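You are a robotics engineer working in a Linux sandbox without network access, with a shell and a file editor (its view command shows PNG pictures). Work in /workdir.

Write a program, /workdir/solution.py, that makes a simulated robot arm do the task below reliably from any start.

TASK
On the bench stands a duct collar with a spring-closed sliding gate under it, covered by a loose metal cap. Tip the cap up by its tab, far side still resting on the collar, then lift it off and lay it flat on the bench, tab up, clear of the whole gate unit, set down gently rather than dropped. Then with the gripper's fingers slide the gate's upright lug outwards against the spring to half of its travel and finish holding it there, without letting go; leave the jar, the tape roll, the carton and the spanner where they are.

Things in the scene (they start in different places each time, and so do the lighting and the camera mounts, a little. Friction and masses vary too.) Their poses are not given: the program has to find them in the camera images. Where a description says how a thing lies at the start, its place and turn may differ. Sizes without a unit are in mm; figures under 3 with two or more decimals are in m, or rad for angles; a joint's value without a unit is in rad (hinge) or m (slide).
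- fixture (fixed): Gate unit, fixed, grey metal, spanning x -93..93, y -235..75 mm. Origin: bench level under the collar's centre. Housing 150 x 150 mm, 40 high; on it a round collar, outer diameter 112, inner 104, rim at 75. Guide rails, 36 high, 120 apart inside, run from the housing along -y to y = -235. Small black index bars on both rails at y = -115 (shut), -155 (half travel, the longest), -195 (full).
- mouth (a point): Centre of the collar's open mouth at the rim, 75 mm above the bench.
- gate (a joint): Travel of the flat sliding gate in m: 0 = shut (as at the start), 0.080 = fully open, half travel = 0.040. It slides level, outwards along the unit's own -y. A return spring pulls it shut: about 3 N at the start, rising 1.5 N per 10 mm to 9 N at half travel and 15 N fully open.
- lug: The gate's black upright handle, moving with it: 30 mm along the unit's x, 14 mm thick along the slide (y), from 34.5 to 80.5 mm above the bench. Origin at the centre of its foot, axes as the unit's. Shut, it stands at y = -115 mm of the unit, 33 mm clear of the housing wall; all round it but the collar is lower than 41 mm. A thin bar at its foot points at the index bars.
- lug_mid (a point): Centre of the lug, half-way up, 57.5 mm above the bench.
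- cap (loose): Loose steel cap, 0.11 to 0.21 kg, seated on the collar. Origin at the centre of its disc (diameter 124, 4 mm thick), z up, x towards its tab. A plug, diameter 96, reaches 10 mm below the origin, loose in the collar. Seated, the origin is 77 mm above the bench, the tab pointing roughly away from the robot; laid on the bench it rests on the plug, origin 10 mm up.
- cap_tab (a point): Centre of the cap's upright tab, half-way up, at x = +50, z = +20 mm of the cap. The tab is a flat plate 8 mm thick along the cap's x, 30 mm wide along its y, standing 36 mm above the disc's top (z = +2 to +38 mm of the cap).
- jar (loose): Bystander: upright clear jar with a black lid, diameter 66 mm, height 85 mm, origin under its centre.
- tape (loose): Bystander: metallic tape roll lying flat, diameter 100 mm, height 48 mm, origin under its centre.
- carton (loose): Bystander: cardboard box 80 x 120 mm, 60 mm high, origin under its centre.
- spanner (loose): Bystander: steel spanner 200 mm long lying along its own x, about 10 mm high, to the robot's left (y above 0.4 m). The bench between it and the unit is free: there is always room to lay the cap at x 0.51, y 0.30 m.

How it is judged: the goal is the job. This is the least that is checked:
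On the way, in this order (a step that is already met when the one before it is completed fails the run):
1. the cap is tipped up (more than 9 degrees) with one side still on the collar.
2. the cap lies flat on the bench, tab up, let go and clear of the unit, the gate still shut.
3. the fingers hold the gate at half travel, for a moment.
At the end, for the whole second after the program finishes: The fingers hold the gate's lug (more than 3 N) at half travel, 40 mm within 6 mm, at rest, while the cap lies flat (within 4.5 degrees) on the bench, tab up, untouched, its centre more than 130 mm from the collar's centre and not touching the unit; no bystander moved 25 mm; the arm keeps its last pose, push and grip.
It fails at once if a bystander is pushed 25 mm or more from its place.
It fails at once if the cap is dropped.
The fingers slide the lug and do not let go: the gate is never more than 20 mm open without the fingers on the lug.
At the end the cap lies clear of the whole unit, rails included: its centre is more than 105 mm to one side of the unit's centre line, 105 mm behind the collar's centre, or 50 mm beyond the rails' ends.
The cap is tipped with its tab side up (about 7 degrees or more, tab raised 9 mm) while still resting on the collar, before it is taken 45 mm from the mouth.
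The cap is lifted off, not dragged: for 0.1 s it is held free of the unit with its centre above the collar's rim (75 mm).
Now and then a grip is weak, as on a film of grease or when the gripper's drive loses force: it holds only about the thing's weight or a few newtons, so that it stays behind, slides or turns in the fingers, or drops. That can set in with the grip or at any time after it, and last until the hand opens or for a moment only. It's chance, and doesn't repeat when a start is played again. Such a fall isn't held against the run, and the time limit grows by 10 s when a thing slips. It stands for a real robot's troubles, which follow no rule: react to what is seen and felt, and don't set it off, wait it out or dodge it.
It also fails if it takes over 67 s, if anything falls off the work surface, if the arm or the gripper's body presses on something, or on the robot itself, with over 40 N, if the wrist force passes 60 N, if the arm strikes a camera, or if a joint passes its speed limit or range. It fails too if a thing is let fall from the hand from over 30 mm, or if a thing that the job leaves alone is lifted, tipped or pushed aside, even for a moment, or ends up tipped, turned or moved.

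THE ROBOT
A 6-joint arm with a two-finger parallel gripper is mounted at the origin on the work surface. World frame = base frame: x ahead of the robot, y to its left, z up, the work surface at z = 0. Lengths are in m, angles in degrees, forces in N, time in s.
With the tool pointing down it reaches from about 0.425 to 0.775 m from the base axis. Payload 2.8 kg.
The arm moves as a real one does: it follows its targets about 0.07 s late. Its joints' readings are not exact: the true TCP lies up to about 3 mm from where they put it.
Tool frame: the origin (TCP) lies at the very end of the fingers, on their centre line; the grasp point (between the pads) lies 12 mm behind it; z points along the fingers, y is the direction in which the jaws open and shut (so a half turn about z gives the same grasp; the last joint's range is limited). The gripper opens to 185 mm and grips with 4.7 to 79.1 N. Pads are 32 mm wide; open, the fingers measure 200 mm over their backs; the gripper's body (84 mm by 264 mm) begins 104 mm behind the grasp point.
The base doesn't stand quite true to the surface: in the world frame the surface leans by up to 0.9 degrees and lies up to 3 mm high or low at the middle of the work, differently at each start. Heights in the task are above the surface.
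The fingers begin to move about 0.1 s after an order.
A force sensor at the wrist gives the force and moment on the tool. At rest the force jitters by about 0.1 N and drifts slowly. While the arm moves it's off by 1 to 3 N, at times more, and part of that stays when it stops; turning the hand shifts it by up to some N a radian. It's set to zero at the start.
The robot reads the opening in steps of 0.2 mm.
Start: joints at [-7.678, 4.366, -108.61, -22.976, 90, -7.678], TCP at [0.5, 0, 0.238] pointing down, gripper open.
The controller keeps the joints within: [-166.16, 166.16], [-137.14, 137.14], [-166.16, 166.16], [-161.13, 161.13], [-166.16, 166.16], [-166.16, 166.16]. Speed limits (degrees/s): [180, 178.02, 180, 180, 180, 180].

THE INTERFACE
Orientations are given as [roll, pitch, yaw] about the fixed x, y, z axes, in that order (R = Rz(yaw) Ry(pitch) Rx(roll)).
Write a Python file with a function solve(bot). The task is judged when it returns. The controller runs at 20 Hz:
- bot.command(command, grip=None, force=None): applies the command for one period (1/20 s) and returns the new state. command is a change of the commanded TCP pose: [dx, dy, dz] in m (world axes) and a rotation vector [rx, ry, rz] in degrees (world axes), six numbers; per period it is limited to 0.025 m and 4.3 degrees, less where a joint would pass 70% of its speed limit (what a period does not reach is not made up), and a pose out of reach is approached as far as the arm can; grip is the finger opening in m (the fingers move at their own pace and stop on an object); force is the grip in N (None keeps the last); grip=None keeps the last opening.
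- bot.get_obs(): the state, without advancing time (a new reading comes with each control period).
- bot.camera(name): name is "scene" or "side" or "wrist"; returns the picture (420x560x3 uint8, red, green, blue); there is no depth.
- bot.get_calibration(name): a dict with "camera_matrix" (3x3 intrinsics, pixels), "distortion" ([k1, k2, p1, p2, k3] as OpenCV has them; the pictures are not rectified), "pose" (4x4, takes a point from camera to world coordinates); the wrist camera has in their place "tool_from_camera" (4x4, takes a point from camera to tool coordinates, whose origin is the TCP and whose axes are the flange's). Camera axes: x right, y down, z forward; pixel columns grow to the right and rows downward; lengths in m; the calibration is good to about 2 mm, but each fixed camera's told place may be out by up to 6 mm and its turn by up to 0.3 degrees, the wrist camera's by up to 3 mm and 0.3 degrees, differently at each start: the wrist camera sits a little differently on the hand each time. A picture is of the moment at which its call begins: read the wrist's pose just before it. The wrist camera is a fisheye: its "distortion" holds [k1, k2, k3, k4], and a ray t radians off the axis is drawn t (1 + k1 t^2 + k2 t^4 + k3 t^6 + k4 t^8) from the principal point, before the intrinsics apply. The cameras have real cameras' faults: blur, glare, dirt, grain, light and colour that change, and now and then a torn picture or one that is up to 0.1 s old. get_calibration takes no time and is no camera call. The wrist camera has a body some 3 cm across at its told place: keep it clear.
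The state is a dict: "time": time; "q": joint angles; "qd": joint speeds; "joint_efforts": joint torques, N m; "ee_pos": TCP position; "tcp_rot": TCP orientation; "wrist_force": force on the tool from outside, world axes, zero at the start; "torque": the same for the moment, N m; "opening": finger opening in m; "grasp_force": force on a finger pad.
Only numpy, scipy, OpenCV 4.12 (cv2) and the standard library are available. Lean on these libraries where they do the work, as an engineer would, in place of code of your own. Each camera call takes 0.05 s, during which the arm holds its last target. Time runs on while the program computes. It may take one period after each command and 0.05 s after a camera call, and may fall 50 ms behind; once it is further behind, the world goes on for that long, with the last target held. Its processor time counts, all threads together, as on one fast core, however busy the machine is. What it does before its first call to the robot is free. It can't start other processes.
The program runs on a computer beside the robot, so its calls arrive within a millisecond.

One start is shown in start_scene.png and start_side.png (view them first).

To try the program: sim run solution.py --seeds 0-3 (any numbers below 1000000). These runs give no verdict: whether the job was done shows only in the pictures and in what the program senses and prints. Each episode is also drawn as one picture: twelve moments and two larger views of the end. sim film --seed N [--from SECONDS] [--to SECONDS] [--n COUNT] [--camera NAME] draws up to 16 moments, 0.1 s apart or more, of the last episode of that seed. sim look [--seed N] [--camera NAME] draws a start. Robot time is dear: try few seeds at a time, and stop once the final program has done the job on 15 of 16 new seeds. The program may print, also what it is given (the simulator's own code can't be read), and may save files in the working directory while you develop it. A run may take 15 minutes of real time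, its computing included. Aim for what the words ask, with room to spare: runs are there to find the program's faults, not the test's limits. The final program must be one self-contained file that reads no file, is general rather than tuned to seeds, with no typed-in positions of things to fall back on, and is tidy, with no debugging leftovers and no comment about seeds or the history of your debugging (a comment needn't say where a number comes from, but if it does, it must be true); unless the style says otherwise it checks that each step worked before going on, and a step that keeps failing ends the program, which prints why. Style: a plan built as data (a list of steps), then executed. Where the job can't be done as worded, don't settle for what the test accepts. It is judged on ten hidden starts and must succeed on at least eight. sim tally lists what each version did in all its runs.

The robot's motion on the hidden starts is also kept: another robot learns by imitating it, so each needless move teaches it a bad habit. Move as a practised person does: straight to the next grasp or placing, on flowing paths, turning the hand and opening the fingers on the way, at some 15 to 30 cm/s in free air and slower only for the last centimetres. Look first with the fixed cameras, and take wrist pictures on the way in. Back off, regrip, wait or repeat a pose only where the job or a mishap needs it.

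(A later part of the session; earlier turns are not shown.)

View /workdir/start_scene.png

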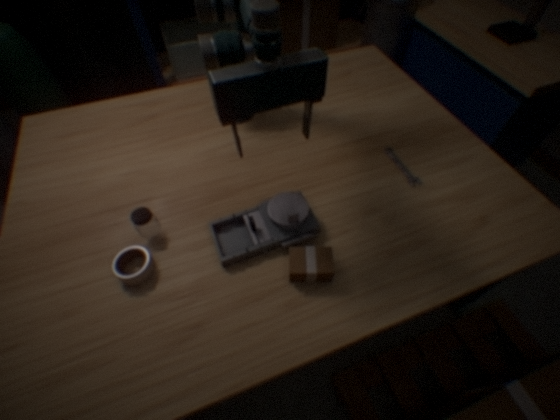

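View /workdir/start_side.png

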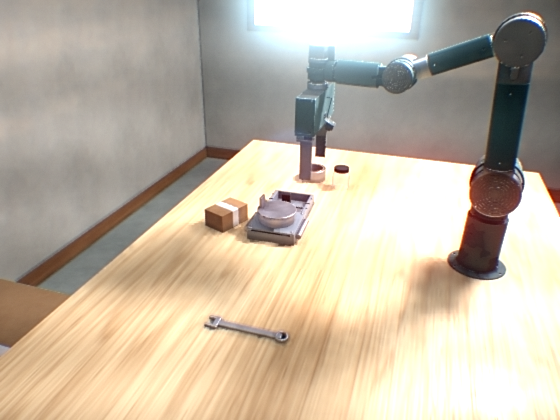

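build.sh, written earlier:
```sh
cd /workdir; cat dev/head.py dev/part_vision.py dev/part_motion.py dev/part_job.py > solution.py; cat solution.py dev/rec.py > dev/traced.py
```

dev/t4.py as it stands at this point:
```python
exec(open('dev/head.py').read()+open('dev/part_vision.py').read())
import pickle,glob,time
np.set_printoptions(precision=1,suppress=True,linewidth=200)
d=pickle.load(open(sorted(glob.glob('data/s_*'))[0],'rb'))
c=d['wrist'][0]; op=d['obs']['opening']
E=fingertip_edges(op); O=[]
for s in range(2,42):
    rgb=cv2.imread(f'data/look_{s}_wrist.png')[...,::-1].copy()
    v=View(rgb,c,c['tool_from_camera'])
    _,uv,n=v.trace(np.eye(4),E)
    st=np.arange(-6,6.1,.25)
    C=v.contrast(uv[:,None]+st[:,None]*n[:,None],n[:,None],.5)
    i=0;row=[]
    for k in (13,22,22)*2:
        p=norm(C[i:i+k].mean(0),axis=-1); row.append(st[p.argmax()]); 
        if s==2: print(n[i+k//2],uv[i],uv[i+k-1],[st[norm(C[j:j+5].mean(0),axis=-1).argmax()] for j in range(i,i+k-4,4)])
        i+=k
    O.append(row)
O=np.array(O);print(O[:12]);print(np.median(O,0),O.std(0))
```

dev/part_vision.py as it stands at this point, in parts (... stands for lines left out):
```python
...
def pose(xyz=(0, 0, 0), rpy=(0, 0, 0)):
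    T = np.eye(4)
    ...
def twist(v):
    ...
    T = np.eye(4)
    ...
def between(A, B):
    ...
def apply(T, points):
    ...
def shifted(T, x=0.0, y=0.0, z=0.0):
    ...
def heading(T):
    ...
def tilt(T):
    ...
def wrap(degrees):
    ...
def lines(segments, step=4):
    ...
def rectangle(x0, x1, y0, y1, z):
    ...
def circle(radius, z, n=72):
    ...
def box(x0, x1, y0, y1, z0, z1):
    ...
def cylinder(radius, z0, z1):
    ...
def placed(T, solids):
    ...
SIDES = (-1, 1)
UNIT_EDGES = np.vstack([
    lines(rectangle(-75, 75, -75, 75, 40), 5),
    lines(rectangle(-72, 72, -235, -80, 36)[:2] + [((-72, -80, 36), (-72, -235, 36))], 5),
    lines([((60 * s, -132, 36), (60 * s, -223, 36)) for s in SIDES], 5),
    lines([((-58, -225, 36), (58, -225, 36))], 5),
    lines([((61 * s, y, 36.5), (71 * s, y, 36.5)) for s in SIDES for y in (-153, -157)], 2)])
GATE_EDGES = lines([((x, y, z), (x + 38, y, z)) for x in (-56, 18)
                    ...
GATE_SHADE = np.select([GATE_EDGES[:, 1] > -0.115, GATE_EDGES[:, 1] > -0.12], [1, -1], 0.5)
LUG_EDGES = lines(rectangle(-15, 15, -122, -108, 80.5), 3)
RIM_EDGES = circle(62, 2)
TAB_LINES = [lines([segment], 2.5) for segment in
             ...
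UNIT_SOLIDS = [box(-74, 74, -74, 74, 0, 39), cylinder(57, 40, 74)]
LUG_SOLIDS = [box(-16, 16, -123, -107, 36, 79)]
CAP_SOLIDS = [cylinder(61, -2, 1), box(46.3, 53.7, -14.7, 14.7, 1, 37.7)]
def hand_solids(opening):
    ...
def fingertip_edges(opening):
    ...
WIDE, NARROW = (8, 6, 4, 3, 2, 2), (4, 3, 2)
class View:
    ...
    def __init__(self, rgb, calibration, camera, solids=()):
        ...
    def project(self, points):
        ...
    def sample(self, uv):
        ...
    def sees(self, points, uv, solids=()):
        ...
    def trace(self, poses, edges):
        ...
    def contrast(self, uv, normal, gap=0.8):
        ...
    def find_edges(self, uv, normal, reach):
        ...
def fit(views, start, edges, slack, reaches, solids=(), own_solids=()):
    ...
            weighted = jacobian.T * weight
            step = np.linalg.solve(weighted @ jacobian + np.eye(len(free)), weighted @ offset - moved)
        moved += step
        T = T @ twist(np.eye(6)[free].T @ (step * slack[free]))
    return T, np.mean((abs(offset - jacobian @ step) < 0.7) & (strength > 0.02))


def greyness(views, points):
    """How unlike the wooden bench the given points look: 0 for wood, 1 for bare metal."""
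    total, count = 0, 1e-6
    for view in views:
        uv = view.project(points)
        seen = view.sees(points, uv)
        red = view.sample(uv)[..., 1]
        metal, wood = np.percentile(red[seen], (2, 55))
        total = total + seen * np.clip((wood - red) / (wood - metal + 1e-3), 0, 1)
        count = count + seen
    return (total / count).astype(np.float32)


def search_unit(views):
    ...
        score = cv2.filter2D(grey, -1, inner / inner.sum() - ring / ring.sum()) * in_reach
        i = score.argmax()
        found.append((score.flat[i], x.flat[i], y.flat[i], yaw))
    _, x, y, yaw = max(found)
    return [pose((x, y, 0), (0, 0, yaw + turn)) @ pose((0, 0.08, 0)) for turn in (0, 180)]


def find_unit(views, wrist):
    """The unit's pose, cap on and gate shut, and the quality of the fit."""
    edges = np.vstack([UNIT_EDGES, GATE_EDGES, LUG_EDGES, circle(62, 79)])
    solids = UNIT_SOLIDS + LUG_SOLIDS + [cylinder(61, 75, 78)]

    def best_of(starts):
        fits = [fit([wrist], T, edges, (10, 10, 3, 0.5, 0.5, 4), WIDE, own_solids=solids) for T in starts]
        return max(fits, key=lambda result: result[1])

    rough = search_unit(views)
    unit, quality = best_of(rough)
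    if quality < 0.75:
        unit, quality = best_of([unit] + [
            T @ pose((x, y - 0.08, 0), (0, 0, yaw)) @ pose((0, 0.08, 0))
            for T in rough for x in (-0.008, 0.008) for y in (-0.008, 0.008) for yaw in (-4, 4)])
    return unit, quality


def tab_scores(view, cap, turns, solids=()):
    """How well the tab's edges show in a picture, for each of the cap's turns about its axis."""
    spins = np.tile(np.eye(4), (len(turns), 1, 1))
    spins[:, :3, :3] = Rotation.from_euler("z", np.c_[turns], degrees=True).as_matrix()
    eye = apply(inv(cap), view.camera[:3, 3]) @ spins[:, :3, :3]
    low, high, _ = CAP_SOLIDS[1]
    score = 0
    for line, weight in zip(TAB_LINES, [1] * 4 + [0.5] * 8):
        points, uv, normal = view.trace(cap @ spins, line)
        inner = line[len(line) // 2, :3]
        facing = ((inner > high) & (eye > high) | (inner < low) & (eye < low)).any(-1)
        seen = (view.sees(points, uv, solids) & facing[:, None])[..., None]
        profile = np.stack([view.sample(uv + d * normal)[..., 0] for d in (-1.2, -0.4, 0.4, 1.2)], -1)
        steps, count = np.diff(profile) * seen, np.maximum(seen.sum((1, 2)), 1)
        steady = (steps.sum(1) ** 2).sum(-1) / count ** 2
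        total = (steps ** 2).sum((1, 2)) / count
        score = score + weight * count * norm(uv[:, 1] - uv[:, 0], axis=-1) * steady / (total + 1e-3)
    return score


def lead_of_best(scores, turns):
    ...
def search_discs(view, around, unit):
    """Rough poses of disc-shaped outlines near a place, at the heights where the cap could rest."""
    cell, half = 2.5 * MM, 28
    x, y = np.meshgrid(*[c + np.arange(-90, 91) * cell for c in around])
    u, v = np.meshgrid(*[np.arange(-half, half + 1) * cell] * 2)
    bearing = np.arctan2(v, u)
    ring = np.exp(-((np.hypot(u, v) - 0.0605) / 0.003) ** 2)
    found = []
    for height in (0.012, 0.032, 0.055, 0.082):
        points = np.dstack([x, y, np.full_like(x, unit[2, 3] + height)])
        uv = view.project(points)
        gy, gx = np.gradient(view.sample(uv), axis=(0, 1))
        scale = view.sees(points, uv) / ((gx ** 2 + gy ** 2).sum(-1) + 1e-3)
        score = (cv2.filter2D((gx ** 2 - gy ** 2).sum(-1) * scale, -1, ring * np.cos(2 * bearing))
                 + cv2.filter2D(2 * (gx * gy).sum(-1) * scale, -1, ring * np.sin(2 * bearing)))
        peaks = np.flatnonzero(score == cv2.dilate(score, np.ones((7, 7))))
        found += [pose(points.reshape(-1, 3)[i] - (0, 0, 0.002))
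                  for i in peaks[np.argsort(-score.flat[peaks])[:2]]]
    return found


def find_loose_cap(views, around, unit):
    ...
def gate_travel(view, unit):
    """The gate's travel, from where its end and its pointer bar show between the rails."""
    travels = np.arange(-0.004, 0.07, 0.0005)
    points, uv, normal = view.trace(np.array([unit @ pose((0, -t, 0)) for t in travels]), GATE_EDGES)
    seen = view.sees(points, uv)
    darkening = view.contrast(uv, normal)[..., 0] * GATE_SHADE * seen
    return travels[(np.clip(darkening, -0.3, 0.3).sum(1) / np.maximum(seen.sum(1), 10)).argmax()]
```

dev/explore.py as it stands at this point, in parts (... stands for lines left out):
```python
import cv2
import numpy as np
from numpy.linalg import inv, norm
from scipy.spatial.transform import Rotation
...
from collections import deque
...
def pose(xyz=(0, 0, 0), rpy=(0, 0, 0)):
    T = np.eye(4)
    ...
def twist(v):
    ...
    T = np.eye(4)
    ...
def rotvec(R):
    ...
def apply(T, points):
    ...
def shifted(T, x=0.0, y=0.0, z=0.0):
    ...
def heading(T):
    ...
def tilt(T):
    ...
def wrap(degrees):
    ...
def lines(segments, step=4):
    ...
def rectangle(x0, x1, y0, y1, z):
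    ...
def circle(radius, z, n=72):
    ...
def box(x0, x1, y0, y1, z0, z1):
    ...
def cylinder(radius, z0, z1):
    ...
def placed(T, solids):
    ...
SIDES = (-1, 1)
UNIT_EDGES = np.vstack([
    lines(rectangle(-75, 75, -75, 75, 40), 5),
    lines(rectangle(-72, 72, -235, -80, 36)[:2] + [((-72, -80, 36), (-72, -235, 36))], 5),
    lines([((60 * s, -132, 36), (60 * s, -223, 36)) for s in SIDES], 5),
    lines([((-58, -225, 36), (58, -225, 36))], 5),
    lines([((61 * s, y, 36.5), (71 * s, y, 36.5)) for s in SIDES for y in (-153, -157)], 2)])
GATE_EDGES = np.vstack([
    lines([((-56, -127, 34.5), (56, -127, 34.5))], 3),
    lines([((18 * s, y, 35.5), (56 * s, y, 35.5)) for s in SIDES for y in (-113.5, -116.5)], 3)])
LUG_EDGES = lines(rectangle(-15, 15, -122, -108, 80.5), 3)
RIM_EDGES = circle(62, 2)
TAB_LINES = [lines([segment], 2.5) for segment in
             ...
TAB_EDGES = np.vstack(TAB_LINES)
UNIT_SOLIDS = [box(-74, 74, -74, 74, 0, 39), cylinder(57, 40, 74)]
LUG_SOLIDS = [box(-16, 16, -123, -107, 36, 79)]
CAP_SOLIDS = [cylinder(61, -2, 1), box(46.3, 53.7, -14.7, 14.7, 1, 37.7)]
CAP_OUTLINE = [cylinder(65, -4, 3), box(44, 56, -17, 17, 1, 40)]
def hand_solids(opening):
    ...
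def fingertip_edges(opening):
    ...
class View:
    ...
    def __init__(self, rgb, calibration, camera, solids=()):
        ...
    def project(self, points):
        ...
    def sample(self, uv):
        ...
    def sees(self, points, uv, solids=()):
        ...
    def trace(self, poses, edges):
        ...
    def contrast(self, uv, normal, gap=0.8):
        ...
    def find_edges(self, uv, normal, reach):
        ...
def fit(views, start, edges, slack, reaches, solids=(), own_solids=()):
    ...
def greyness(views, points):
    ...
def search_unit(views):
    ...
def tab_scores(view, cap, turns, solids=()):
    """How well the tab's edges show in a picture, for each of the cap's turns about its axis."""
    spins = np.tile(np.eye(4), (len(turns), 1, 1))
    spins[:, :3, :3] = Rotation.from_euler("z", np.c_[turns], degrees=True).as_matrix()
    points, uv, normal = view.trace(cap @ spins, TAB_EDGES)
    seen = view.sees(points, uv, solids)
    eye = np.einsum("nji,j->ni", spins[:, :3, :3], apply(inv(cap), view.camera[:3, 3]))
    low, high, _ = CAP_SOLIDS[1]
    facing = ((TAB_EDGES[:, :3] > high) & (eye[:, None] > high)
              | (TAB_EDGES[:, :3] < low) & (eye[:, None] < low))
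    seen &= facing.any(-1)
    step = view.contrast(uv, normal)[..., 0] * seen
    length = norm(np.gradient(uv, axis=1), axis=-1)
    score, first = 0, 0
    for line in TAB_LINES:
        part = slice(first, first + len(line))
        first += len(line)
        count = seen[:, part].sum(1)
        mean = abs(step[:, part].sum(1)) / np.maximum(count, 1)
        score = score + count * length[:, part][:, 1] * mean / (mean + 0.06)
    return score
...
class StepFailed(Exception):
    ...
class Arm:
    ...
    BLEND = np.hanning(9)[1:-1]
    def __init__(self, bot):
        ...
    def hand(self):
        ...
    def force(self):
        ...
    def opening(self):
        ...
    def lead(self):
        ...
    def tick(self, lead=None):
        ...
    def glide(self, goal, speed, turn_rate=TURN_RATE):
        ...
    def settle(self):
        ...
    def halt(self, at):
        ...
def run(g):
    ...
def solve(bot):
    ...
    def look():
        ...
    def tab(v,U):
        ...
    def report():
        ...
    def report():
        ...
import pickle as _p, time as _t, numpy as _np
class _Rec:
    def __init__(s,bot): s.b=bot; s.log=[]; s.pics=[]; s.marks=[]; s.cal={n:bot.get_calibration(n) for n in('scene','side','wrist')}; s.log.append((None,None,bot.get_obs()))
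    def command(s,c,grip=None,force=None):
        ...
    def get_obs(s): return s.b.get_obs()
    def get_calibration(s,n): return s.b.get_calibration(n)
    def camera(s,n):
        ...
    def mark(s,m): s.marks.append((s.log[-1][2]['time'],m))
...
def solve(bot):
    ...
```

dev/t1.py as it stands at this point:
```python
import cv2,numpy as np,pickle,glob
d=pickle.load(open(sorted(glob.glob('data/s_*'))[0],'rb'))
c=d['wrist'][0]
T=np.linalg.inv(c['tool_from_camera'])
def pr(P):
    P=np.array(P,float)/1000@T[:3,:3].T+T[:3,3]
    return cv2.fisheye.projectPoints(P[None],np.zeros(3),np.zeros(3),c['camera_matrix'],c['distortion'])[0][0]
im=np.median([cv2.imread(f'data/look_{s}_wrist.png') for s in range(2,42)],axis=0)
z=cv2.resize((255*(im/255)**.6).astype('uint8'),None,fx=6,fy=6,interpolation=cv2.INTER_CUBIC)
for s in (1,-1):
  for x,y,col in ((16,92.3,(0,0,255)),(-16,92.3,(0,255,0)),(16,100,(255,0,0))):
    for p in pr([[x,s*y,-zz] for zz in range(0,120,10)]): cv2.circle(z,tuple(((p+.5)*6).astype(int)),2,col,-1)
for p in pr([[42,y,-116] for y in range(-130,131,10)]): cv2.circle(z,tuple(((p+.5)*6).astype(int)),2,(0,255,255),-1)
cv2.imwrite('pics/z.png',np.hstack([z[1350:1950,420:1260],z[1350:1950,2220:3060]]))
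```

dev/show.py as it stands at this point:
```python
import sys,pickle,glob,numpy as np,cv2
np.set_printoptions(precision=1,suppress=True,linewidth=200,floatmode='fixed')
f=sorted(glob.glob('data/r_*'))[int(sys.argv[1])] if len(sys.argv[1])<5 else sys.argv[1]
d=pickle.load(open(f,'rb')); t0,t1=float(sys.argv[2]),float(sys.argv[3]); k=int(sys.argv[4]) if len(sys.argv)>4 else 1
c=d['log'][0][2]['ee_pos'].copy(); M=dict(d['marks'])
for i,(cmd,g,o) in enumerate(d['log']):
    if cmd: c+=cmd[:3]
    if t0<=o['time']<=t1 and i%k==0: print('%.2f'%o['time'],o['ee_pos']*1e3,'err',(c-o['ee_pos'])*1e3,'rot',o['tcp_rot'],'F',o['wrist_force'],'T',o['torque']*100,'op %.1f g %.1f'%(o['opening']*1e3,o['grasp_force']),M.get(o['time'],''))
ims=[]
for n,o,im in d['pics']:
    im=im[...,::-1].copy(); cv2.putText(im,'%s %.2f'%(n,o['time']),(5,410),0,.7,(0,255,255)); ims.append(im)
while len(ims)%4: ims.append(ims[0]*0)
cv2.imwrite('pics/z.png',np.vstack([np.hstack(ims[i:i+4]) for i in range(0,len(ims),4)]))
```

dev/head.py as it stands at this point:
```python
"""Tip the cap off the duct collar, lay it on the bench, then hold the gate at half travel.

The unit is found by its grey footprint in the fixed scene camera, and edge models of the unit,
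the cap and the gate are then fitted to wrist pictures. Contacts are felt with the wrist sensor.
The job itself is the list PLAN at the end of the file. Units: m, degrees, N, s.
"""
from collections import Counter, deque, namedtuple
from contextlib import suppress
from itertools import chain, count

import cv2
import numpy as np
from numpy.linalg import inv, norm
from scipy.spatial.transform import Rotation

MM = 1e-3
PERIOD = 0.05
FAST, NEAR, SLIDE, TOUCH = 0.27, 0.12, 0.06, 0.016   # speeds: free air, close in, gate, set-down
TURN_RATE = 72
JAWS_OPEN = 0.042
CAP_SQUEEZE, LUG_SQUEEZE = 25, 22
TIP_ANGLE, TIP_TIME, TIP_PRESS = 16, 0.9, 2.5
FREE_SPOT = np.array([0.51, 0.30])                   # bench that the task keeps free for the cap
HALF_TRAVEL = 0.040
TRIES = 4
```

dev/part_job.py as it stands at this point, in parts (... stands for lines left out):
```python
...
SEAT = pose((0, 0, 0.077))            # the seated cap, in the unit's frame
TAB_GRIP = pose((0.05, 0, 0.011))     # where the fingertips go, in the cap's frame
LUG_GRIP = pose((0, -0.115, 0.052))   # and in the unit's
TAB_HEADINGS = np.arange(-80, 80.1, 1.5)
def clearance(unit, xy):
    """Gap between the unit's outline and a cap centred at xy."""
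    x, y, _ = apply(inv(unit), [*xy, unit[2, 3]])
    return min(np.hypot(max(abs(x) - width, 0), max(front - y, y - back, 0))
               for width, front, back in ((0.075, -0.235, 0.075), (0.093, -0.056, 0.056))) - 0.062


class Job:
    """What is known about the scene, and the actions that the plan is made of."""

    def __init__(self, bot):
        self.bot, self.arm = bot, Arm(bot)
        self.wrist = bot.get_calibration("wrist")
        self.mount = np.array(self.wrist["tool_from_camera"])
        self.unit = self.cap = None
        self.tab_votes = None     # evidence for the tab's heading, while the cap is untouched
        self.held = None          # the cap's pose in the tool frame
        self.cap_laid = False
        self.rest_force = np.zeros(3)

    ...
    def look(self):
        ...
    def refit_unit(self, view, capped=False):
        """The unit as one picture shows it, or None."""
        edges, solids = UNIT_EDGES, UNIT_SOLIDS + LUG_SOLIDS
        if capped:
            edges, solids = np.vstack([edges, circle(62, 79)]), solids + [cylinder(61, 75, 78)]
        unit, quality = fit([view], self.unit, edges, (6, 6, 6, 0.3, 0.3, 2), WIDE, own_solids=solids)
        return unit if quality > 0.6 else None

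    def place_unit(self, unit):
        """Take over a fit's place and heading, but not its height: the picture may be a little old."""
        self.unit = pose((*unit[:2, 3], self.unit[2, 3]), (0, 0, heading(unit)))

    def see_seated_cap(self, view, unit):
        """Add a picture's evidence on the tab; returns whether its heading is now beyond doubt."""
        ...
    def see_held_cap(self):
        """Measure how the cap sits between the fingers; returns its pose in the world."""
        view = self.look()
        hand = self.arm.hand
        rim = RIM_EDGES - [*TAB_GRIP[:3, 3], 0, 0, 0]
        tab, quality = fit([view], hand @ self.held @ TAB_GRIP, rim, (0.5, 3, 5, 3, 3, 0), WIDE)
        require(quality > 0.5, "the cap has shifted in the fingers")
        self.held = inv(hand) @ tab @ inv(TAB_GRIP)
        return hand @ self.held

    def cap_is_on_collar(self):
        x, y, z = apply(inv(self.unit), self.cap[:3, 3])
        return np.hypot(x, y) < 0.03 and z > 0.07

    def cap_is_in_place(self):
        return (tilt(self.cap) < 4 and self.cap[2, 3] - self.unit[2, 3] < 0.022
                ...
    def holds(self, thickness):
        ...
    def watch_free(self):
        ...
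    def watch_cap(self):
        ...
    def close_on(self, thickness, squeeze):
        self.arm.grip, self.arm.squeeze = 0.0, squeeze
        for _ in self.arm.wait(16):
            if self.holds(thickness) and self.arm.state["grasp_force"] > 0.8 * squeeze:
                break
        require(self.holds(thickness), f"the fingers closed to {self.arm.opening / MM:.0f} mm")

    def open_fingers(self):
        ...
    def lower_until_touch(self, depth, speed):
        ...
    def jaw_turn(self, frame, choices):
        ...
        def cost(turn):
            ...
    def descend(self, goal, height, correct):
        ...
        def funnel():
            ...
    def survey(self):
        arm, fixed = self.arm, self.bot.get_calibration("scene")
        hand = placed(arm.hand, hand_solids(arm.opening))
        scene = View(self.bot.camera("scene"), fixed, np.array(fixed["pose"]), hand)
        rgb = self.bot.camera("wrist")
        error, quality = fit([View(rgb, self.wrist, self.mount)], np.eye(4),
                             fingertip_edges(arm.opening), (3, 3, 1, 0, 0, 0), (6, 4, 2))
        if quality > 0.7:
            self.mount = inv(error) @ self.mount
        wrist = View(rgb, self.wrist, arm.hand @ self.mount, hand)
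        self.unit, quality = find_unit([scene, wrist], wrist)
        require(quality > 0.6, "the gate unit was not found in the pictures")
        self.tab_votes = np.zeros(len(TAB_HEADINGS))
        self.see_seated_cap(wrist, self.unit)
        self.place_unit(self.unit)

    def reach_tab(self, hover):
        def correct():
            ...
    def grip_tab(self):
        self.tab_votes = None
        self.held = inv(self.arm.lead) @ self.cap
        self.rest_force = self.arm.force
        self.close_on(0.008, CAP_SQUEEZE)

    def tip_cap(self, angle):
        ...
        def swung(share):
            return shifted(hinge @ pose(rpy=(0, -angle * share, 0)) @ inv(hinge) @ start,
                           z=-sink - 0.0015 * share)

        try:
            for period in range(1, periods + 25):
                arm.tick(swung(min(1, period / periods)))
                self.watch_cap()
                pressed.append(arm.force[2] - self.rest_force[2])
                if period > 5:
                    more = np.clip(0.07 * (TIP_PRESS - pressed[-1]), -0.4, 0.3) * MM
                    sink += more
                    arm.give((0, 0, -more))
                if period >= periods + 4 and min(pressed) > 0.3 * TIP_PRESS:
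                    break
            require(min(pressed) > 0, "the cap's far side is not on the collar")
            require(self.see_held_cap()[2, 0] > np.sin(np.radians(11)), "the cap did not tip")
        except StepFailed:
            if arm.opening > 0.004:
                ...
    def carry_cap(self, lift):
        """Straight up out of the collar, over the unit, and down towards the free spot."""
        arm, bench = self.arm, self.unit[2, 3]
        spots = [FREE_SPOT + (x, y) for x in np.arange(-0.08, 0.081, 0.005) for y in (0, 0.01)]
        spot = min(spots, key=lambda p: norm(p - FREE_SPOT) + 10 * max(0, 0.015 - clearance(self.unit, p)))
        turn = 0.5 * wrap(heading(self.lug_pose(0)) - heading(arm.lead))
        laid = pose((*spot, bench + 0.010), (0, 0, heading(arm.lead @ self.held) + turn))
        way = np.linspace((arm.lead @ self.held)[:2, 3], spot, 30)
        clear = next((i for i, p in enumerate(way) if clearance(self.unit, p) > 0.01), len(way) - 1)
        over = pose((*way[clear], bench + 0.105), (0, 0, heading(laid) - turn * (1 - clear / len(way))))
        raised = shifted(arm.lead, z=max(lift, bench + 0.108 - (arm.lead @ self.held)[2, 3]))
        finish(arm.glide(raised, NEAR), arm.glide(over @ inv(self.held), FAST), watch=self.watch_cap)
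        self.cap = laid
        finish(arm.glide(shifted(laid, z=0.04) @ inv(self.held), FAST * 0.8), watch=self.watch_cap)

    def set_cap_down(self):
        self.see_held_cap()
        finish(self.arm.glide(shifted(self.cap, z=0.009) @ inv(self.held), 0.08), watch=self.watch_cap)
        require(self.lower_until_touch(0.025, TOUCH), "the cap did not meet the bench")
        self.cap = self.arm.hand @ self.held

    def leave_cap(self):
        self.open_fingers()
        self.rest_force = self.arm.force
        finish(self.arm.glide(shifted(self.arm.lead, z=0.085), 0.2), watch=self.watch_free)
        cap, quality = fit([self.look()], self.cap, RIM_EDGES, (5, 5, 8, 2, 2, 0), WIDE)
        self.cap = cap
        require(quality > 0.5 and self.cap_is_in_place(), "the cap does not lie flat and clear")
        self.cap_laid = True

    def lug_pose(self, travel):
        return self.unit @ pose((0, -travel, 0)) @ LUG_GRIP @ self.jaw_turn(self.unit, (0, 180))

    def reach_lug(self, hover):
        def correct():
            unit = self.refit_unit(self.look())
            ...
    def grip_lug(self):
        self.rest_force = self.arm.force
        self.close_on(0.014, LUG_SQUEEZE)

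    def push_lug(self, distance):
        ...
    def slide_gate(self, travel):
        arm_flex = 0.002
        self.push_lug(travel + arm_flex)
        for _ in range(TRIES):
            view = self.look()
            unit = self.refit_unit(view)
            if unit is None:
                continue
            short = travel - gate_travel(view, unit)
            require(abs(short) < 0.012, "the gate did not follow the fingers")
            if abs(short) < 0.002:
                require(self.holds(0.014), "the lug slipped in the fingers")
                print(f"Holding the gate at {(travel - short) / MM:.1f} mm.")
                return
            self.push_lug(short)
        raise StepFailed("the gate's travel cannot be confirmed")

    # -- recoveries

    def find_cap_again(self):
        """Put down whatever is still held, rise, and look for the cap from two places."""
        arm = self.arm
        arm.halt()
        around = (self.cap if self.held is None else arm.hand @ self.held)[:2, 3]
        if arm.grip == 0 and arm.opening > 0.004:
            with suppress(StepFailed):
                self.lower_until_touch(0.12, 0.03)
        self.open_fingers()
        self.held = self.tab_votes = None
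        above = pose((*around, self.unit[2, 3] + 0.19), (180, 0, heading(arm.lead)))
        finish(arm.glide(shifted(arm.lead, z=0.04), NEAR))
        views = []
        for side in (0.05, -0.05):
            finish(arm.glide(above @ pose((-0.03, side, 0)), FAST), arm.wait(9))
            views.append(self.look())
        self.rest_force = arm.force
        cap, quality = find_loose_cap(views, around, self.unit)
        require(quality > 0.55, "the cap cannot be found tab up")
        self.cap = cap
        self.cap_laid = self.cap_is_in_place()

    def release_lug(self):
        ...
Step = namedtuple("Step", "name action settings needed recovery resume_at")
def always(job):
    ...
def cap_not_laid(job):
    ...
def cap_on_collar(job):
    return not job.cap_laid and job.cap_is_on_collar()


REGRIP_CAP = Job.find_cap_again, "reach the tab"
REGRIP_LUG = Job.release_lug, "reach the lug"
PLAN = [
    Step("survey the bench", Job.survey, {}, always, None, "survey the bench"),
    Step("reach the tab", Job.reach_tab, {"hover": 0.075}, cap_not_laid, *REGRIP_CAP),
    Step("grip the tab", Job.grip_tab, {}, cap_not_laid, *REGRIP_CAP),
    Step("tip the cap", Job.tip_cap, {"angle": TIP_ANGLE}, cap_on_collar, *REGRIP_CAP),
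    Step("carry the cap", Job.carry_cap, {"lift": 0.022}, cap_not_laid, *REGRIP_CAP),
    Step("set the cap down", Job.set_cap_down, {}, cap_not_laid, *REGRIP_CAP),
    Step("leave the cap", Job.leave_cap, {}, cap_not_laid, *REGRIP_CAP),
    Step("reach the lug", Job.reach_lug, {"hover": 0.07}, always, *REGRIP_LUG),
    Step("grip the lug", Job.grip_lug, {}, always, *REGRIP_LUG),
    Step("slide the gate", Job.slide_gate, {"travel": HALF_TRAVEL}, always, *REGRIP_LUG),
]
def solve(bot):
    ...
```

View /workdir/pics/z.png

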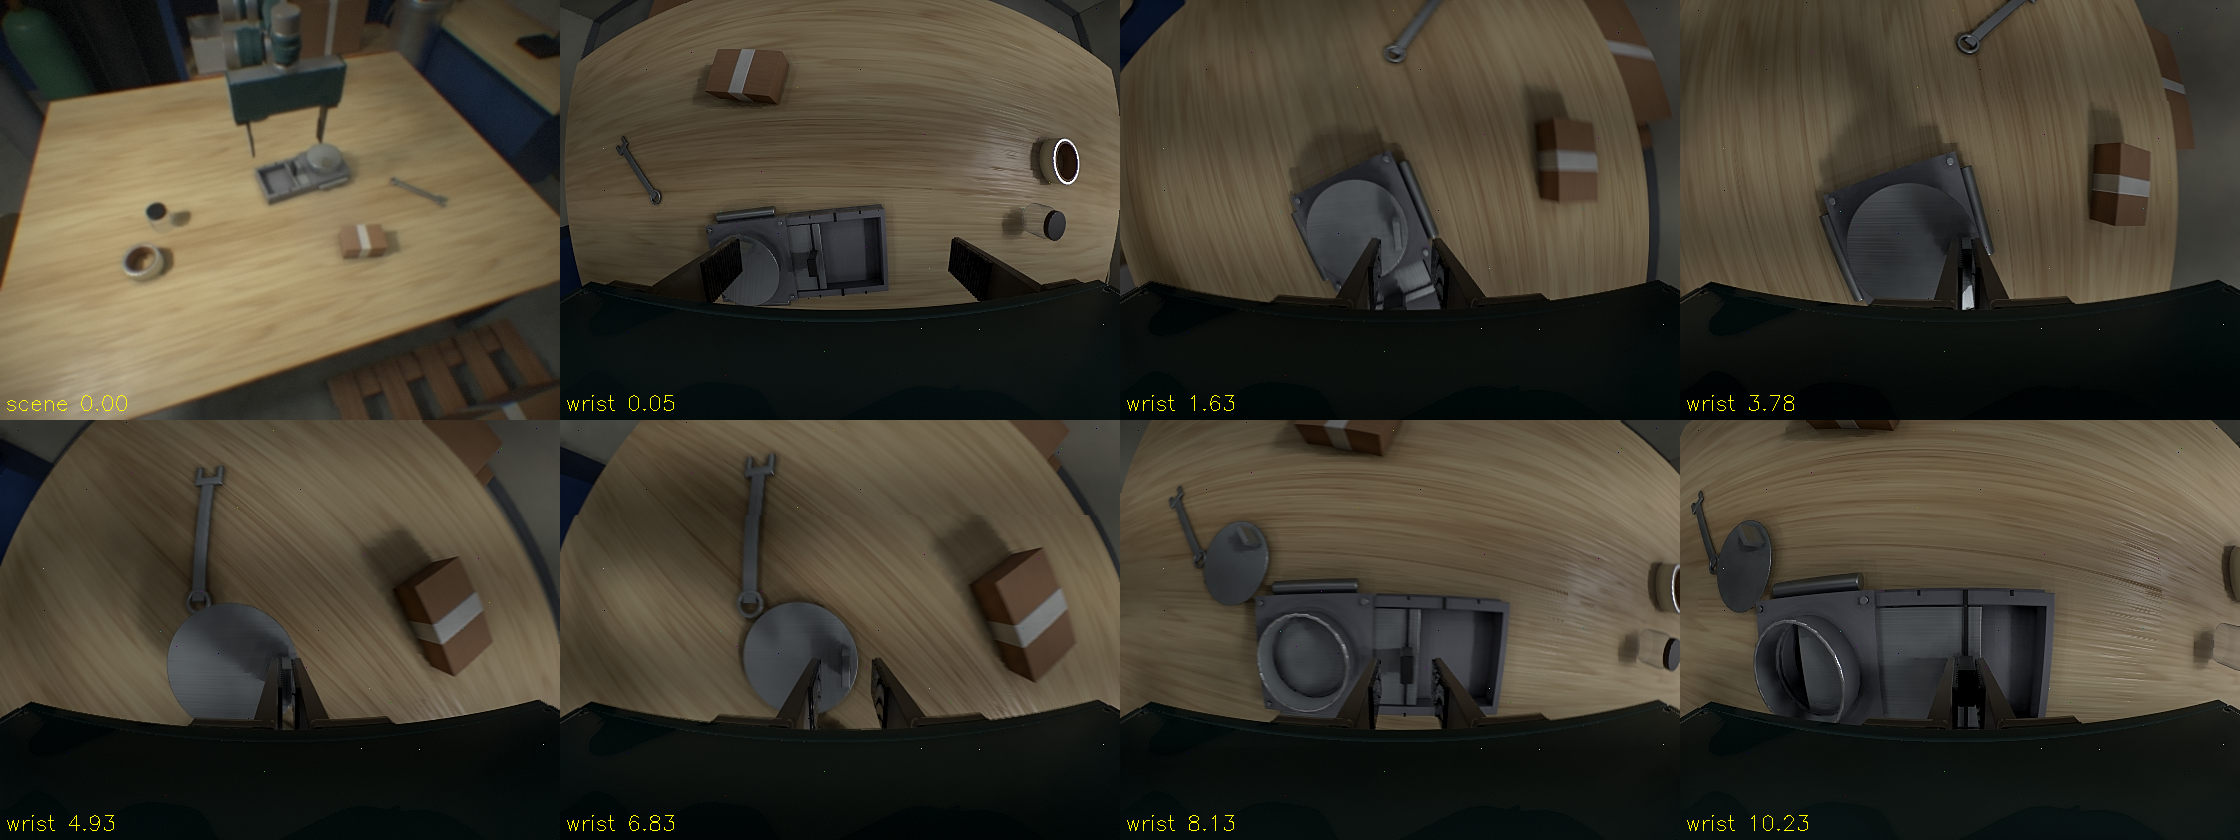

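```bash
cd /workdir; python3 - <<'E'
s=open('dev/part_vision.py').read()
s=s.replace('def greyness(views, points):','def greyness(views, points, solids=()):').replace('''        seen = view.sees(points, uv)
        red =''','''        seen = view.sees(points, uv, solids)
        red =''')
s=s.replace('''def tab_scores(''','''def find_clutter(view, unit):
    """Bench points, on the robot's left, that are covered by thin metal things such as the spanner."""
    x, y = np.meshgrid(np.arange(0.3, 0.8, 0.003), np.arange(0.15, 0.6, 0.003))
    points = np.dstack([x, y, np.full_like(x, unit[2, 3] + 0.005)])
    uv = view.project(points)
    seen = view.sees(points, uv, placed(unit, [box(-100, 100, -240, 82, 0, 45), cylinder(70, 0, 120)]))
    red = cv2.GaussianBlur(view.sample(uv)[..., 1], (0, 0), 1)
    greyer = cv2.morphologyEx(red, cv2.MORPH_BLACKHAT, np.ones((15, 15)))
    covered = seen & (greyer > 0.25 * np.median(red[seen]))
    _, labels, stats, _ = cv2.connectedComponentsWithStats(covered.astype(np.uint8))
    return points[covered & (stats[labels, cv2.CC_STAT_AREA] > 25)][:, :2]


def tab_scores(''')
s=s.replace('def greyness(views, points, solids=()):','def greyness(views, points):').replace('''view.sees(points, uv, solids)
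        red =''','''view.sees(points, uv)
        red =''')
open('dev/part_vision.py','w').write(s)
E
cat > dev/t6.py <<'E'
exec(open('dev/head.py').read()+open('dev/part_vision.py').read())
import pickle,glob,time
np.set_printoptions(precision=1,suppress=True,linewidth=200)
d=pickle.load(open(sorted(glob.glob('data/s_*'))[0],'rb'))
c=d['wrist'][0]; H=pose(d['obs']['ee_pos'],d['obs']['tcp_rot']); op=d['obs']['opening']
outs=[];r=[]
for s in range(2,42):
    rgb=cv2.imread(f'data/look_{s}_wrist.png')[...,::-1].copy()
    M=c['tool_from_camera']
    F,qf=fit([View(rgb,c,M)],np.eye(4),fingertip_edges(op),(3,3,1,0,0,0),(6,4,2)); M=inv(F)@M
    v=View(rgb,c,H@M,placed(H,hand_solids(op)))
    U,q=find_unit([v],v); t=time.time(); P=find_clutter(v,U); t=time.time()-t
    r.append((s,round(q,2),round(gate_travel(v,U)*1e3,1),len(P),int(P[:,1].min()*1e3),int(norm(P-FREE_SPOT,axis=1).min()*1e3-62)))
    y,x=np.meshgrid(np.arange(.6,.15,-.002),np.arange(.8,.3,-.002))
    o=cv2.remap(rgb,v.project(np.dstack([x,y,0*x])).astype('f4'),None,1)[...,::-1].copy()
    for p in P: o[min(249,int((.8-p[0])/.002)),min(224,int((.6-p[1])/.002))]=(0,0,255)
    cv2.circle(o,(150,145),31,(0,255,0)); outs.append(o)
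print(r,t)
cv2.imwrite('pics/z.png',np.vstack([np.hstack(outs[i:i+8]) for i in range(0,40,8)]))
E
python3 dev/t6.py
```

View /workdir/pics/z.png

```text
[(2, np.float64(0.95), np.float64(0.5), 755, 150, 83), (3, np.float64(0.87), np.float64(0.5), 762, 150, 65), (4, np.float64(0.85), np.float64(0.0), 895, 150, 130), (5, np.float64(0.88), np.float64(0.0), 638, 420, 64), (6, np.float64(0.93), np.float64(0.5), 734, 453, 91), (7, np.float64(0.9), np.float64(0.5), 732, 174, 72), (8, np.float64(0.87), np.float64(0.5), 685, 417, 56), (9, np.float64(0.89), np.float64(0.5), 672, 396, 50), (10, np.float64(0.9), np.float64(0.5), 662, 456, 94), (11, np.float64(0.86), np.float64(0.0), 652, 456, 94), (12, np.float64(0.58), np.float64(0.0), 1032, 162, 13), (13, np.float64(0.9), np.float64(0.5), 683, 393, 35), (14, np.float64(0.82), np.float64(0.5), 959, 150, 115), (15, np.float64(0.85), np.float64(0.5), 694, 402, 40), (16, np.float64(0.87), np.float64(0.0), 710, 459, 98), (17, np.float64(0.82), np.float64(0.5), 583, 435, 85), (18, np.float64(0.9), np.float64(0.5), 727, 399, 57), (19, np.float64(0.88), np.float64(0.5), 699, 387, 39), (20, np.float64(0.88), np.float64(0.0), 694, 447, 85), (21, np.float64(0.89), np.float64(0.5), 493, 426, 96), (22, np.float64(0.92), np.float64(0.5), 673, 381, 24), (23, np.float64(0.88), np.float64(0.5), 713, 150, 73), (24, np.float64(0.89), np.float64(0.5), 1698, 150, 23), (25, np.float64(0.88), np.float64(0.5), 766, 150, 31), (26, np.float64(0.91), np.float64(0.0), 826, 150, 27), (27, np.float64(0.62), np.float64(1.0), 742, 465, 120), (28, np.float64(0.89), np.float64(0.0), 615, 372, 13), (29, np.float64(0.82), np.float64(-0.5), 697, 393, 32), (30, np.float64(0.9), np.float64(0.5), 622, 372, 10), (31, np.float64(0.85), np.float64(0.0), 590, 423, 61), (32, np.float64(0.84), np.float64(0.5), 664, 468, 110), (33, np.float64(0.88), np.float64(0.5), 581, 420, 66), (34, np.float64(0.85), np.float64(-0.5), 618, 408, 63), (35, np.float64(0.9), np.float64(0.0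), 644, 396, 36), (36, np.float64(0.87), np.float64(0.5), 673, 444, 89), (37, np.float64(0.86), np.float64(0.5), 583, 417, 55), (38, np.float64(0.85), np.float64(0.0), 644, 417, 64), (39, np.float64(0.89), np.float64(0.5), 1121, 156, 34), (40, np.float64(0.91), np.float64(0.5), 691, 150, 55), (41, np.float64(0.83), np.float64(0.0), 599, 432, 79)] 0.01959395408630371
```

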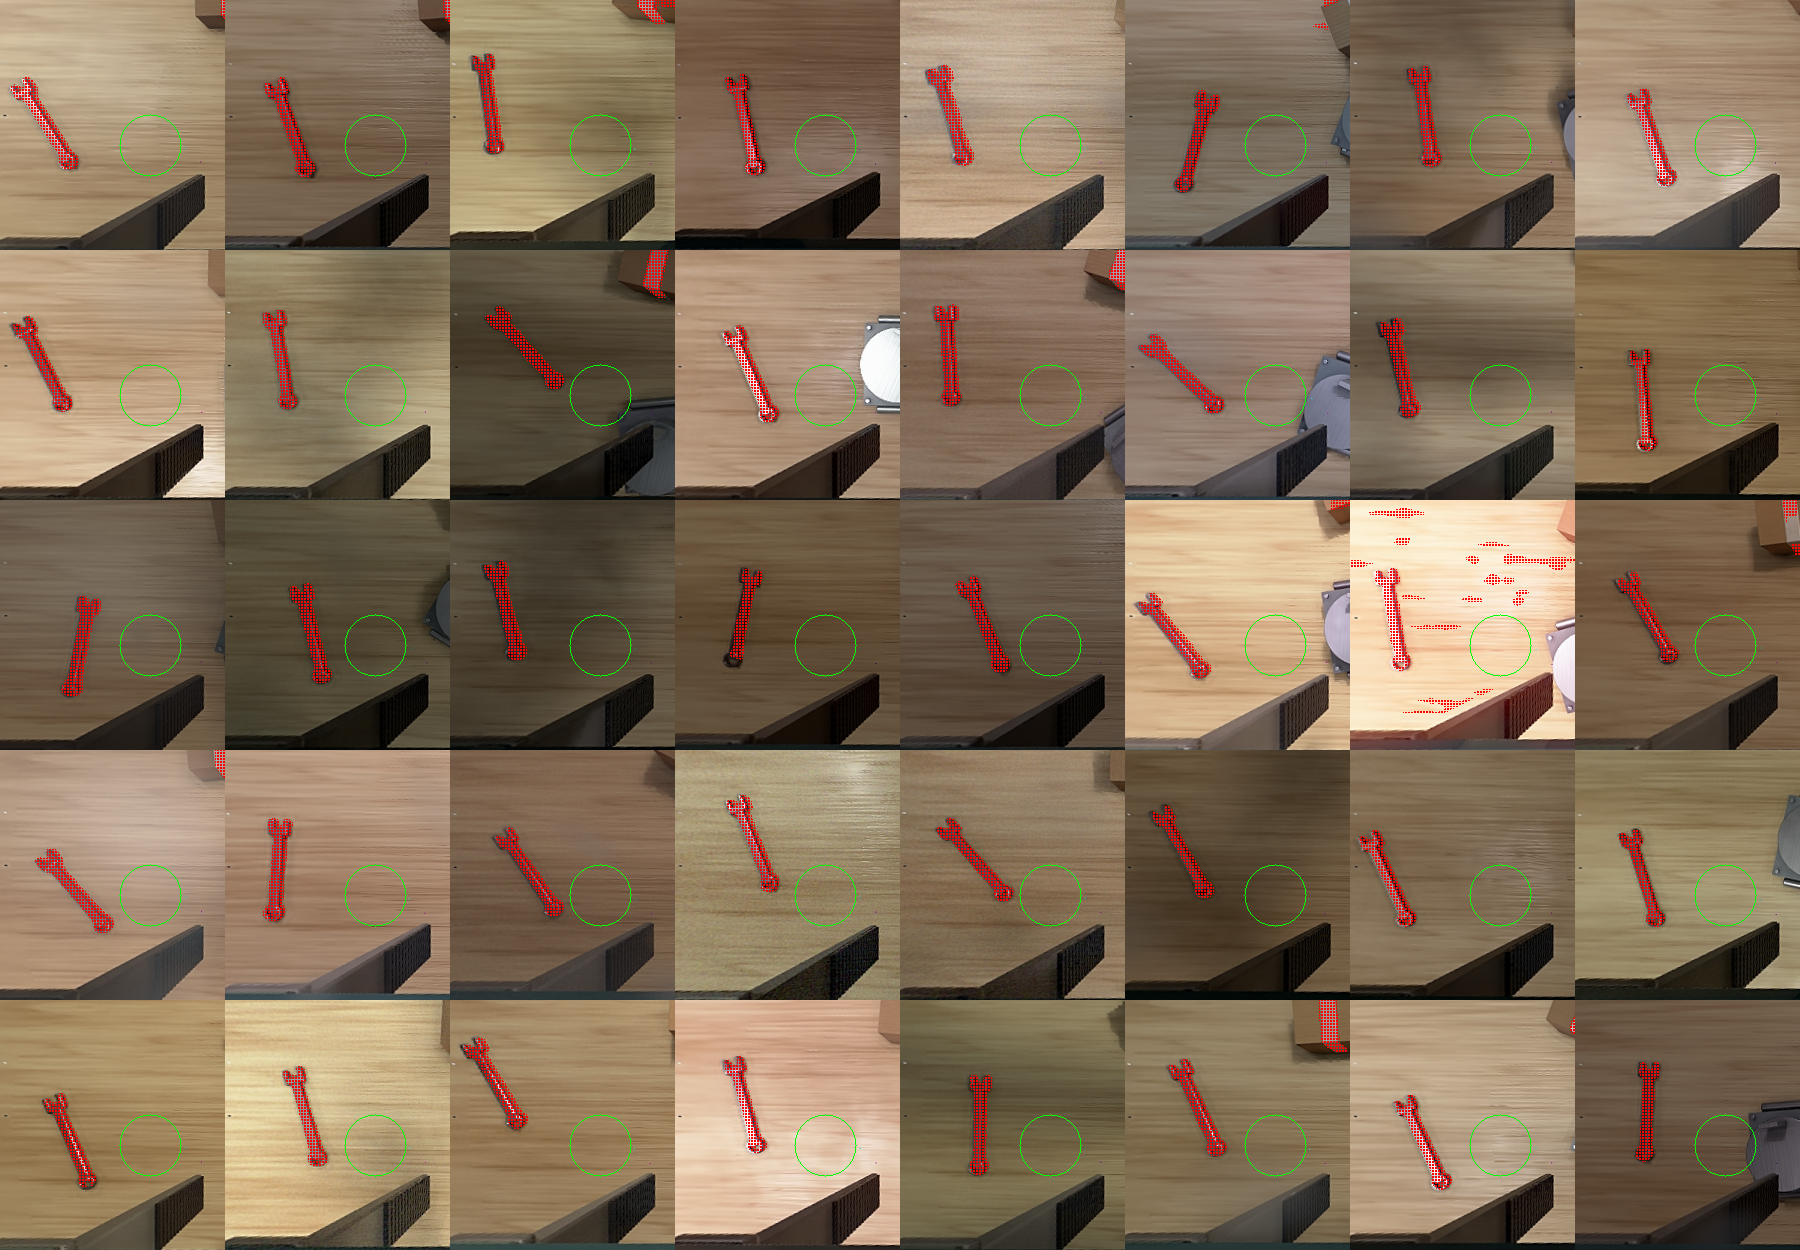

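```bash
cd /workdir; cat > dev/ed.py <<'E'
def edit(f,*pairs):
    s=open(f).read()
    for a,b in zip(pairs[::2],pairs[1::2]):
        if isinstance(a,tuple):
            i=s.index(a[0]); j=s.index(a[1],i); s=s[:i]+b+s[j:]
        else:
            assert s.count(a)==1,(s.count(a),a); s=s.replace(a,b)
    open(f,'w').write(s)
E
python3 - <<'E'
exec(open('dev/ed.py').read())
edit('dev/part_vision.py',
('def find_unit(','def find_clutter'),'''def fit_unit(view, starts, capped):
    """The unit's pose and the fit's quality; if that is poor, neighbouring starts are tried too."""
    edges, solids = UNIT_EDGES, UNIT_SOLIDS + LUG_SOLIDS
    if capped:
        edges = np.vstack([edges, GATE_EDGES, LUG_EDGES, circle(62, 79)])
        solids = solids + [cylinder(61, 75, 78)]

    def best_of(poses):
        fits = [fit([view], T, edges, (8, 8, 5, 0.4, 0.4, 3), WIDE, own_solids=solids) for T in poses]
        return max(fits, key=lambda result: result[1])

    unit, quality = best_of(starts)
    if quality < 0.68:
        around = [T @ pose((x, y - 0.08, 0), (0, 0, yaw)) @ pose((0, 0.08, 0)) for T in starts
                  for x in (-0.009, 0.009) for y in (-0.007, 0.007) for yaw in (-4, 4)]
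        unit, quality = best_of([best_of([unit] + around)[0]])
    return unit, quality


''',
'def find_clutter(view, unit):\n    """Bench points, on the robot\'s left, that are covered by thin metal things such as the spanner."""',
'def find_spanner(view, unit):\n    """Bench points beyond the free spot that are covered by something thin and grey."""',
'np.arange(0.15, 0.6, 0.003))','FREE_SPOT[1] + np.arange(0.03, 0.3, 0.003))',
'''    seen = view.sees(points, uv, placed(unit, [box(-100, 100, -240, 82, 0, 45), cylinder(70, 0, 120)]))
''','''    seen = view.sees(points, uv, placed(unit, [box(-100, 100, -240, 82, 0, 120)]))
''')
edit('dev/head.py','TIP_ANGLE, TIP_TIME, TIP_PRESS = 16, 0.9, 2.5','TIP_TIME = 0.9\nTIP_PRESS = 3.0, 6.0                                 # band for the cap\'s push on the collar')
edit('dev/part_job.py',
'class Job:','''def choose_spot(unit, spanner):
    """The place nearest the free spot that leaves the cap a margin to the unit and to the spanner."""
    def cost(spot):
        to_spanner = norm(spanner - spot, axis=1).min(initial=1) - 0.062
        return (norm(spot - FREE_SPOT) + 20 * max(0, 0.025 - clearance(unit, spot))
                + 10 * max(0, 0.025 - to_spanner))

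    return min((FREE_SPOT + (x, -y) for x in np.arange(-0.04, 0.081, 0.01)
                for y in np.arange(0, 0.061, 0.01)), key=cost)


class Job:''',
'self.unit = self.cap = None','self.unit = self.cap = self.spot = None',
('        edges, solids = UNIT_EDGES','    def place_unit'),'''        unit, quality = fit_unit(view, [self.unit], capped)
        return unit if quality > 0.55 else None

''',
('        rim = RIM_EDGES -','    def cap_is_on'),'''        rim = RIM_EDGES - [*TAB_GRIP[:3, 3], 0, 0, 0]
        expected = hand @ self.held @ TAB_GRIP
        tab, quality = fit([view], expected, rim, (0.5, 3, 5, 3, 3, 0), WIDE)
        require(quality > 0.5, "the cap has shifted in the fingers")
        shift, turn = between(expected, tab)
        if norm(shift) > 0.004 or np.degrees(norm(turn)) > 4:
            self.held = inv(hand) @ tab @ inv(TAB_GRIP)
        return tab @ inv(TAB_GRIP)

''',
'''        for _ in self.arm.wait(16):
''','''        for _ in self.arm.wait(16):
            if self.arm.opening > thickness + 0.012:
                self.rest_force = self.arm.force
''',
'''        self.unit, quality = find_unit([scene, wrist], wrist)
        require(quality > 0.6, "the gate unit was not found in the pictures")
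''','''        self.unit, quality = fit_unit(wrist, search_unit([scene, wrist]), capped=True)
        require(quality > 0.6, "the gate unit cannot be made out")
        self.spot = choose_spot(self.unit, find_spanner(wrist, self.unit))
''',
'''        self.held = inv(self.arm.lead) @ self.cap
        self.rest_force = self.arm.force
        self.close_on(0.008, CAP_SQUEEZE)
''','''        self.close_on(0.008, CAP_SQUEEZE)
        self.held = inv(self.arm.lead) @ self.cap
''',
'0.0015 * share','0.002 * share',
'np.clip(0.07 * (TIP_PRESS - pressed[-1]), -0.4, 0.3) * MM','np.clip(0.1 * (np.clip(pressed[-1], *TIP_PRESS) - pressed[-1]), -0.4, 0.4) * MM',
'min(pressed) > 0.3 * TIP_PRESS','min(pressed) > 1',
'if period > 5:','if period > 4:',
('        arm, bench = self.arm','        turn = 0.5'),'        arm, bench, spot = self.arm, self.unit[2, 3], self.spot\n',
'''        self.see_held_cap()
        finish(self.arm.glide(shifted(self.cap, z=0.009) @ inv(self.held), 0.08), watch=self.watch_cap)
''','''        finish(self.arm.glide(shifted(self.cap, z=0.024) @ inv(self.held), 0.07), watch=self.watch_cap)
        self.see_held_cap()
        finish(self.arm.glide(shifted(self.cap, z=0.008) @ inv(self.held), 0.06), watch=self.watch_cap)
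''',
('        self.rest_force = self.arm.force\n        finish(self.arm.glide(shifted(self.arm.lead, z=0.085)','    def lug_pose'),'''        self.cap, quality = fit([self.look()], self.cap, RIM_EDGES, (4, 4, 4, 2, 2, 0), WIDE)
        require(quality > 0.5 and self.cap_is_in_place(), "the cap does not lie flat and clear")
        self.rest_force = self.arm.force
        finish(self.arm.glide(shifted(self.arm.lead, z=0.085), 0.2), watch=self.watch_free)
        self.cap_laid = True

''',
'''        self.rest_force = self.arm.force
        self.close_on(0.014''','''        self.close_on(0.014''',
'arm_flex = 0.002','arm_flex = 0.0015','abs(short) < 0.002:','abs(short) < 0.0025:',
'''    def find_cap_again(''','''    def look_from_above(self):
        """Bring the wrist camera over the place where the unit seems to be."""
        x, y, _ = apply(self.unit, (0, -0.08, 0))
        finish(self.arm.glide(pose((np.clip(x - 0.03, 0.43, 0.65), y, 0.28), (180, 0, 0)), FAST),
               self.arm.wait(9))

    def find_cap_again(''',
'always, None, "survey','always, Job.look_from_above, "survey','TIP_ANGLE','16')
E
sh dev/build.sh; sim run dev/traced.py --seeds 12-17
```

```text
seed 12: ran (11.75 s, 0.25 s of it while the program computed)
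  peaks (forces smoothed over 0.04 s; joint_speed as a share of its limit): {'wrist_N': 20.2, 'joint_speed': 0.45}
  printed:
        tab -16 lead 1.41
      0.00 survey the bench U [416.9 162.0  -0.6] h5.4 t0.0 C [416.3 162.0  76.4] h-15.5 t0.0
        tab -12 lead 2.18
      2.35 reach the tab U [415.9 161.2  -0.6] h5.6 t0.0 C [415.3 161.1  76.4] h-12.5 t0.0
      3.80 held [ 0.0 -0.0  0.0] h-0.0 t0.0 tilt 14.7 F 4.8
      5.25 held [ 0.0 -0.0  0.0] h-0.0 t0.0 tilt 0.9 F -2.1
      7.00 leave the cap U [415.9 161.2  -0.6] h5.6 t0.0 C [571.7 290.6   9.5] h-48.5 t1.3
    Holding the gate at 42.0 mm.
    /workdir/data/r_1799213812876.pkl
seed 13: ran (11.4 s, 0.15 s of it while the program computed)
  peaks (forces smoothed over 0.04 s; joint_speed as a share of its limit): {'wrist_N': 31.35, 'joint_speed': 0.42}
  printed:
        tab -23 lead 1.94
      0.00 survey the bench U [571.1 127.1   1.8] h-0.9 t0.0 C [570.6 128.3  78.8] h-23.0 t0.0
        tab -23 lead 2.31
      2.15 reach the tab U [570.9 129.4   1.8] h-0.8 t0.0 C [570.7 130.3  78.8] h-23.0 t0.0
      3.60 held [0.0 0.0 0.0] h0.0 t0.0 tilt 14.4 F 4.1
      4.95 held [0.0 0.0 0.0] h0.0 t0.0 tilt 0.9 F -3.3
      6.75 leave the cap U [570.9 129.4   1.8] h-0.8 t0.0 C [510.1 299.3  12.7] h-56.9 t0.6
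    Holding the gate at 40.0 mm.
    /workdir/data/r_1799213812153.pkl
seed 14: ran (11.79 s, 0.14 s of it while the program computed)
  peaks (forces smoothed over 0.04 s; joint_speed as a share of its limit): {'wrist_N': 11.25, 'joint_speed': 0.54}
  printed:
        tab 46 lead 1.57
      0.00 survey the bench U [424.4  86.9  -0.5] h34.0 t0.0 C [424.6  87.3  76.5] h46.0 t0.0
        tab 43 lead 2.20
      1.84 reach the tab U [423.6  87.7  -0.5] h33.7 t0.0 C [423.4  87.5  76.5] h43.0 t0.0
      3.29 held [ 0.0 -0.0  0.0] h-0.0 t0.0 tilt 15.4 F 3.9
      4.89 held [ 0.0 -0.0  0.0] h-0.0 t0.0 tilt 1.6 F -2.9
      6.74 leave the cap U [423.6  87.7  -0.5] h33.7 t0.0 C [509.7 300.5   8.1] h83.4 t1.2
    Holding the gate at 40.0 mm.
    /workdir/data/r_1799213812813.pkl
seed 15: ran (11.23 s, 0.13 s of it while the program computed)
  peaks (forces smoothed over 0.04 s; joint_speed as a share of its limit): {'wrist_N': 19.79, 'joint_speed': 0.46}
  printed:
        tab -26 lead 2.14
      0.00 survey the bench U [494.2 139.1  -0.2] h-18.6 t0.0 C [493.5 138.3  76.8] h-26.0 t0.0
        tab -24 lead 1.92
      2.08 reach the tab U [495.1 139.5  -0.2] h-17.9 t0.0 C [495.2 138.9  76.8] h-24.5 t0.0
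      3.53 held [ 0.0 -0.0  0.0] h0.0 t0.0 tilt 15.7 F 2.8
      4.93 held [ 0.0 -0.0  0.0] h0.0 t0.0 tilt 0.4 F -3.2
      6.63 leave the cap U [495.1 139.5  -0.2] h-17.9 t0.0 C [528.6 299.2  12.5] h-66.2 t0.6
    Holding the gate at 38.5 mm.
    /workdir/data/r_1799213812677.pkl
seed 16: ran (13.38 s, 0.13 s of it while the program computed)
  peaks (forces smoothed over 0.04 s; joint_speed as a share of its limit): {'wrist_N': 10.75, 'joint_speed': 0.38}
  printed:
        tab 26 lead 1.60
      0.00 survey the bench U [589.0 -80.5   3.7] h9.1 t0.0 C [589.3 -80.1  80.7] h26.5 t0.0
        tab 24 lead 1.63
      2.08 reach the tab U [593.9 -78.9   3.7] h6.9 t0.0 C [593.7 -79.5  80.7] h23.5 t0.0
      3.53 held [-0.1  4.5  2.2] h0.0 t1.1 tilt 14.2 F 4.2
      5.88 held [ 0.0  0.0 -0.0] h0.0 t0.0 tilt 1.5 F -1.4
      7.68 leave the cap U [593.9 -78.9   3.7] h6.9 t0.0 C [510.8 300.4  13.0] h60.2 t0.5
    Holding the gate at 41.5 mm.
    /workdir/data/r_1799213820754.pkl
seed 17: ran (13.44 s, 0.14 s of it while the program computed)
  peaks (forces smoothed over 0.04 s; joint_speed as a share of its limit): {'wrist_N': 9.6, 'joint_speed': 0.38}
  printed:
        tab 20 lead 1.47
      0.00 survey the bench U [622.8 -78.4   2.0] h15.8 t0.0 C [622.6 -78.4  79.0] h20.5 t0.0
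        tab 20 lead 2.45
      2.19 reach the tab U [623.2 -75.9   2.0] h15.6 t0.0 C [622.1 -76.6  79.0] h20.5 t0.0
      3.64 held [ 0.0 -0.0 -0.0] h-0.0 t0.0 tilt 13.9 F 5.0
      6.04 held [ 0.0 -0.0 -0.0] h-0.0 t0.0 tilt 1.8 F -0.7
      7.69 leave the cap U [623.2 -75.9   2.0] h15.6 t0.0 C [510.4 301.2  15.2] h63.0 t0.4
    Holding the gate at 39.5 mm.
    /workdir/data/r_1799213821663.pkl
seed 12 drawn, picture: /workdir/pics/film_11_12.png
seed 13 drawn, picture: /workdir/pics/film_11_13.png
seed 14 drawn, picture: /workdir/pics/film_11_14.png
seed 15 drawn, picture: /workdir/pics/film_11_15.png
seed 16 drawn, picture: /workdir/pics/film_11_16.png
seed 17 drawn, picture: /workdir/pics/film_11_17.png
6 run
```

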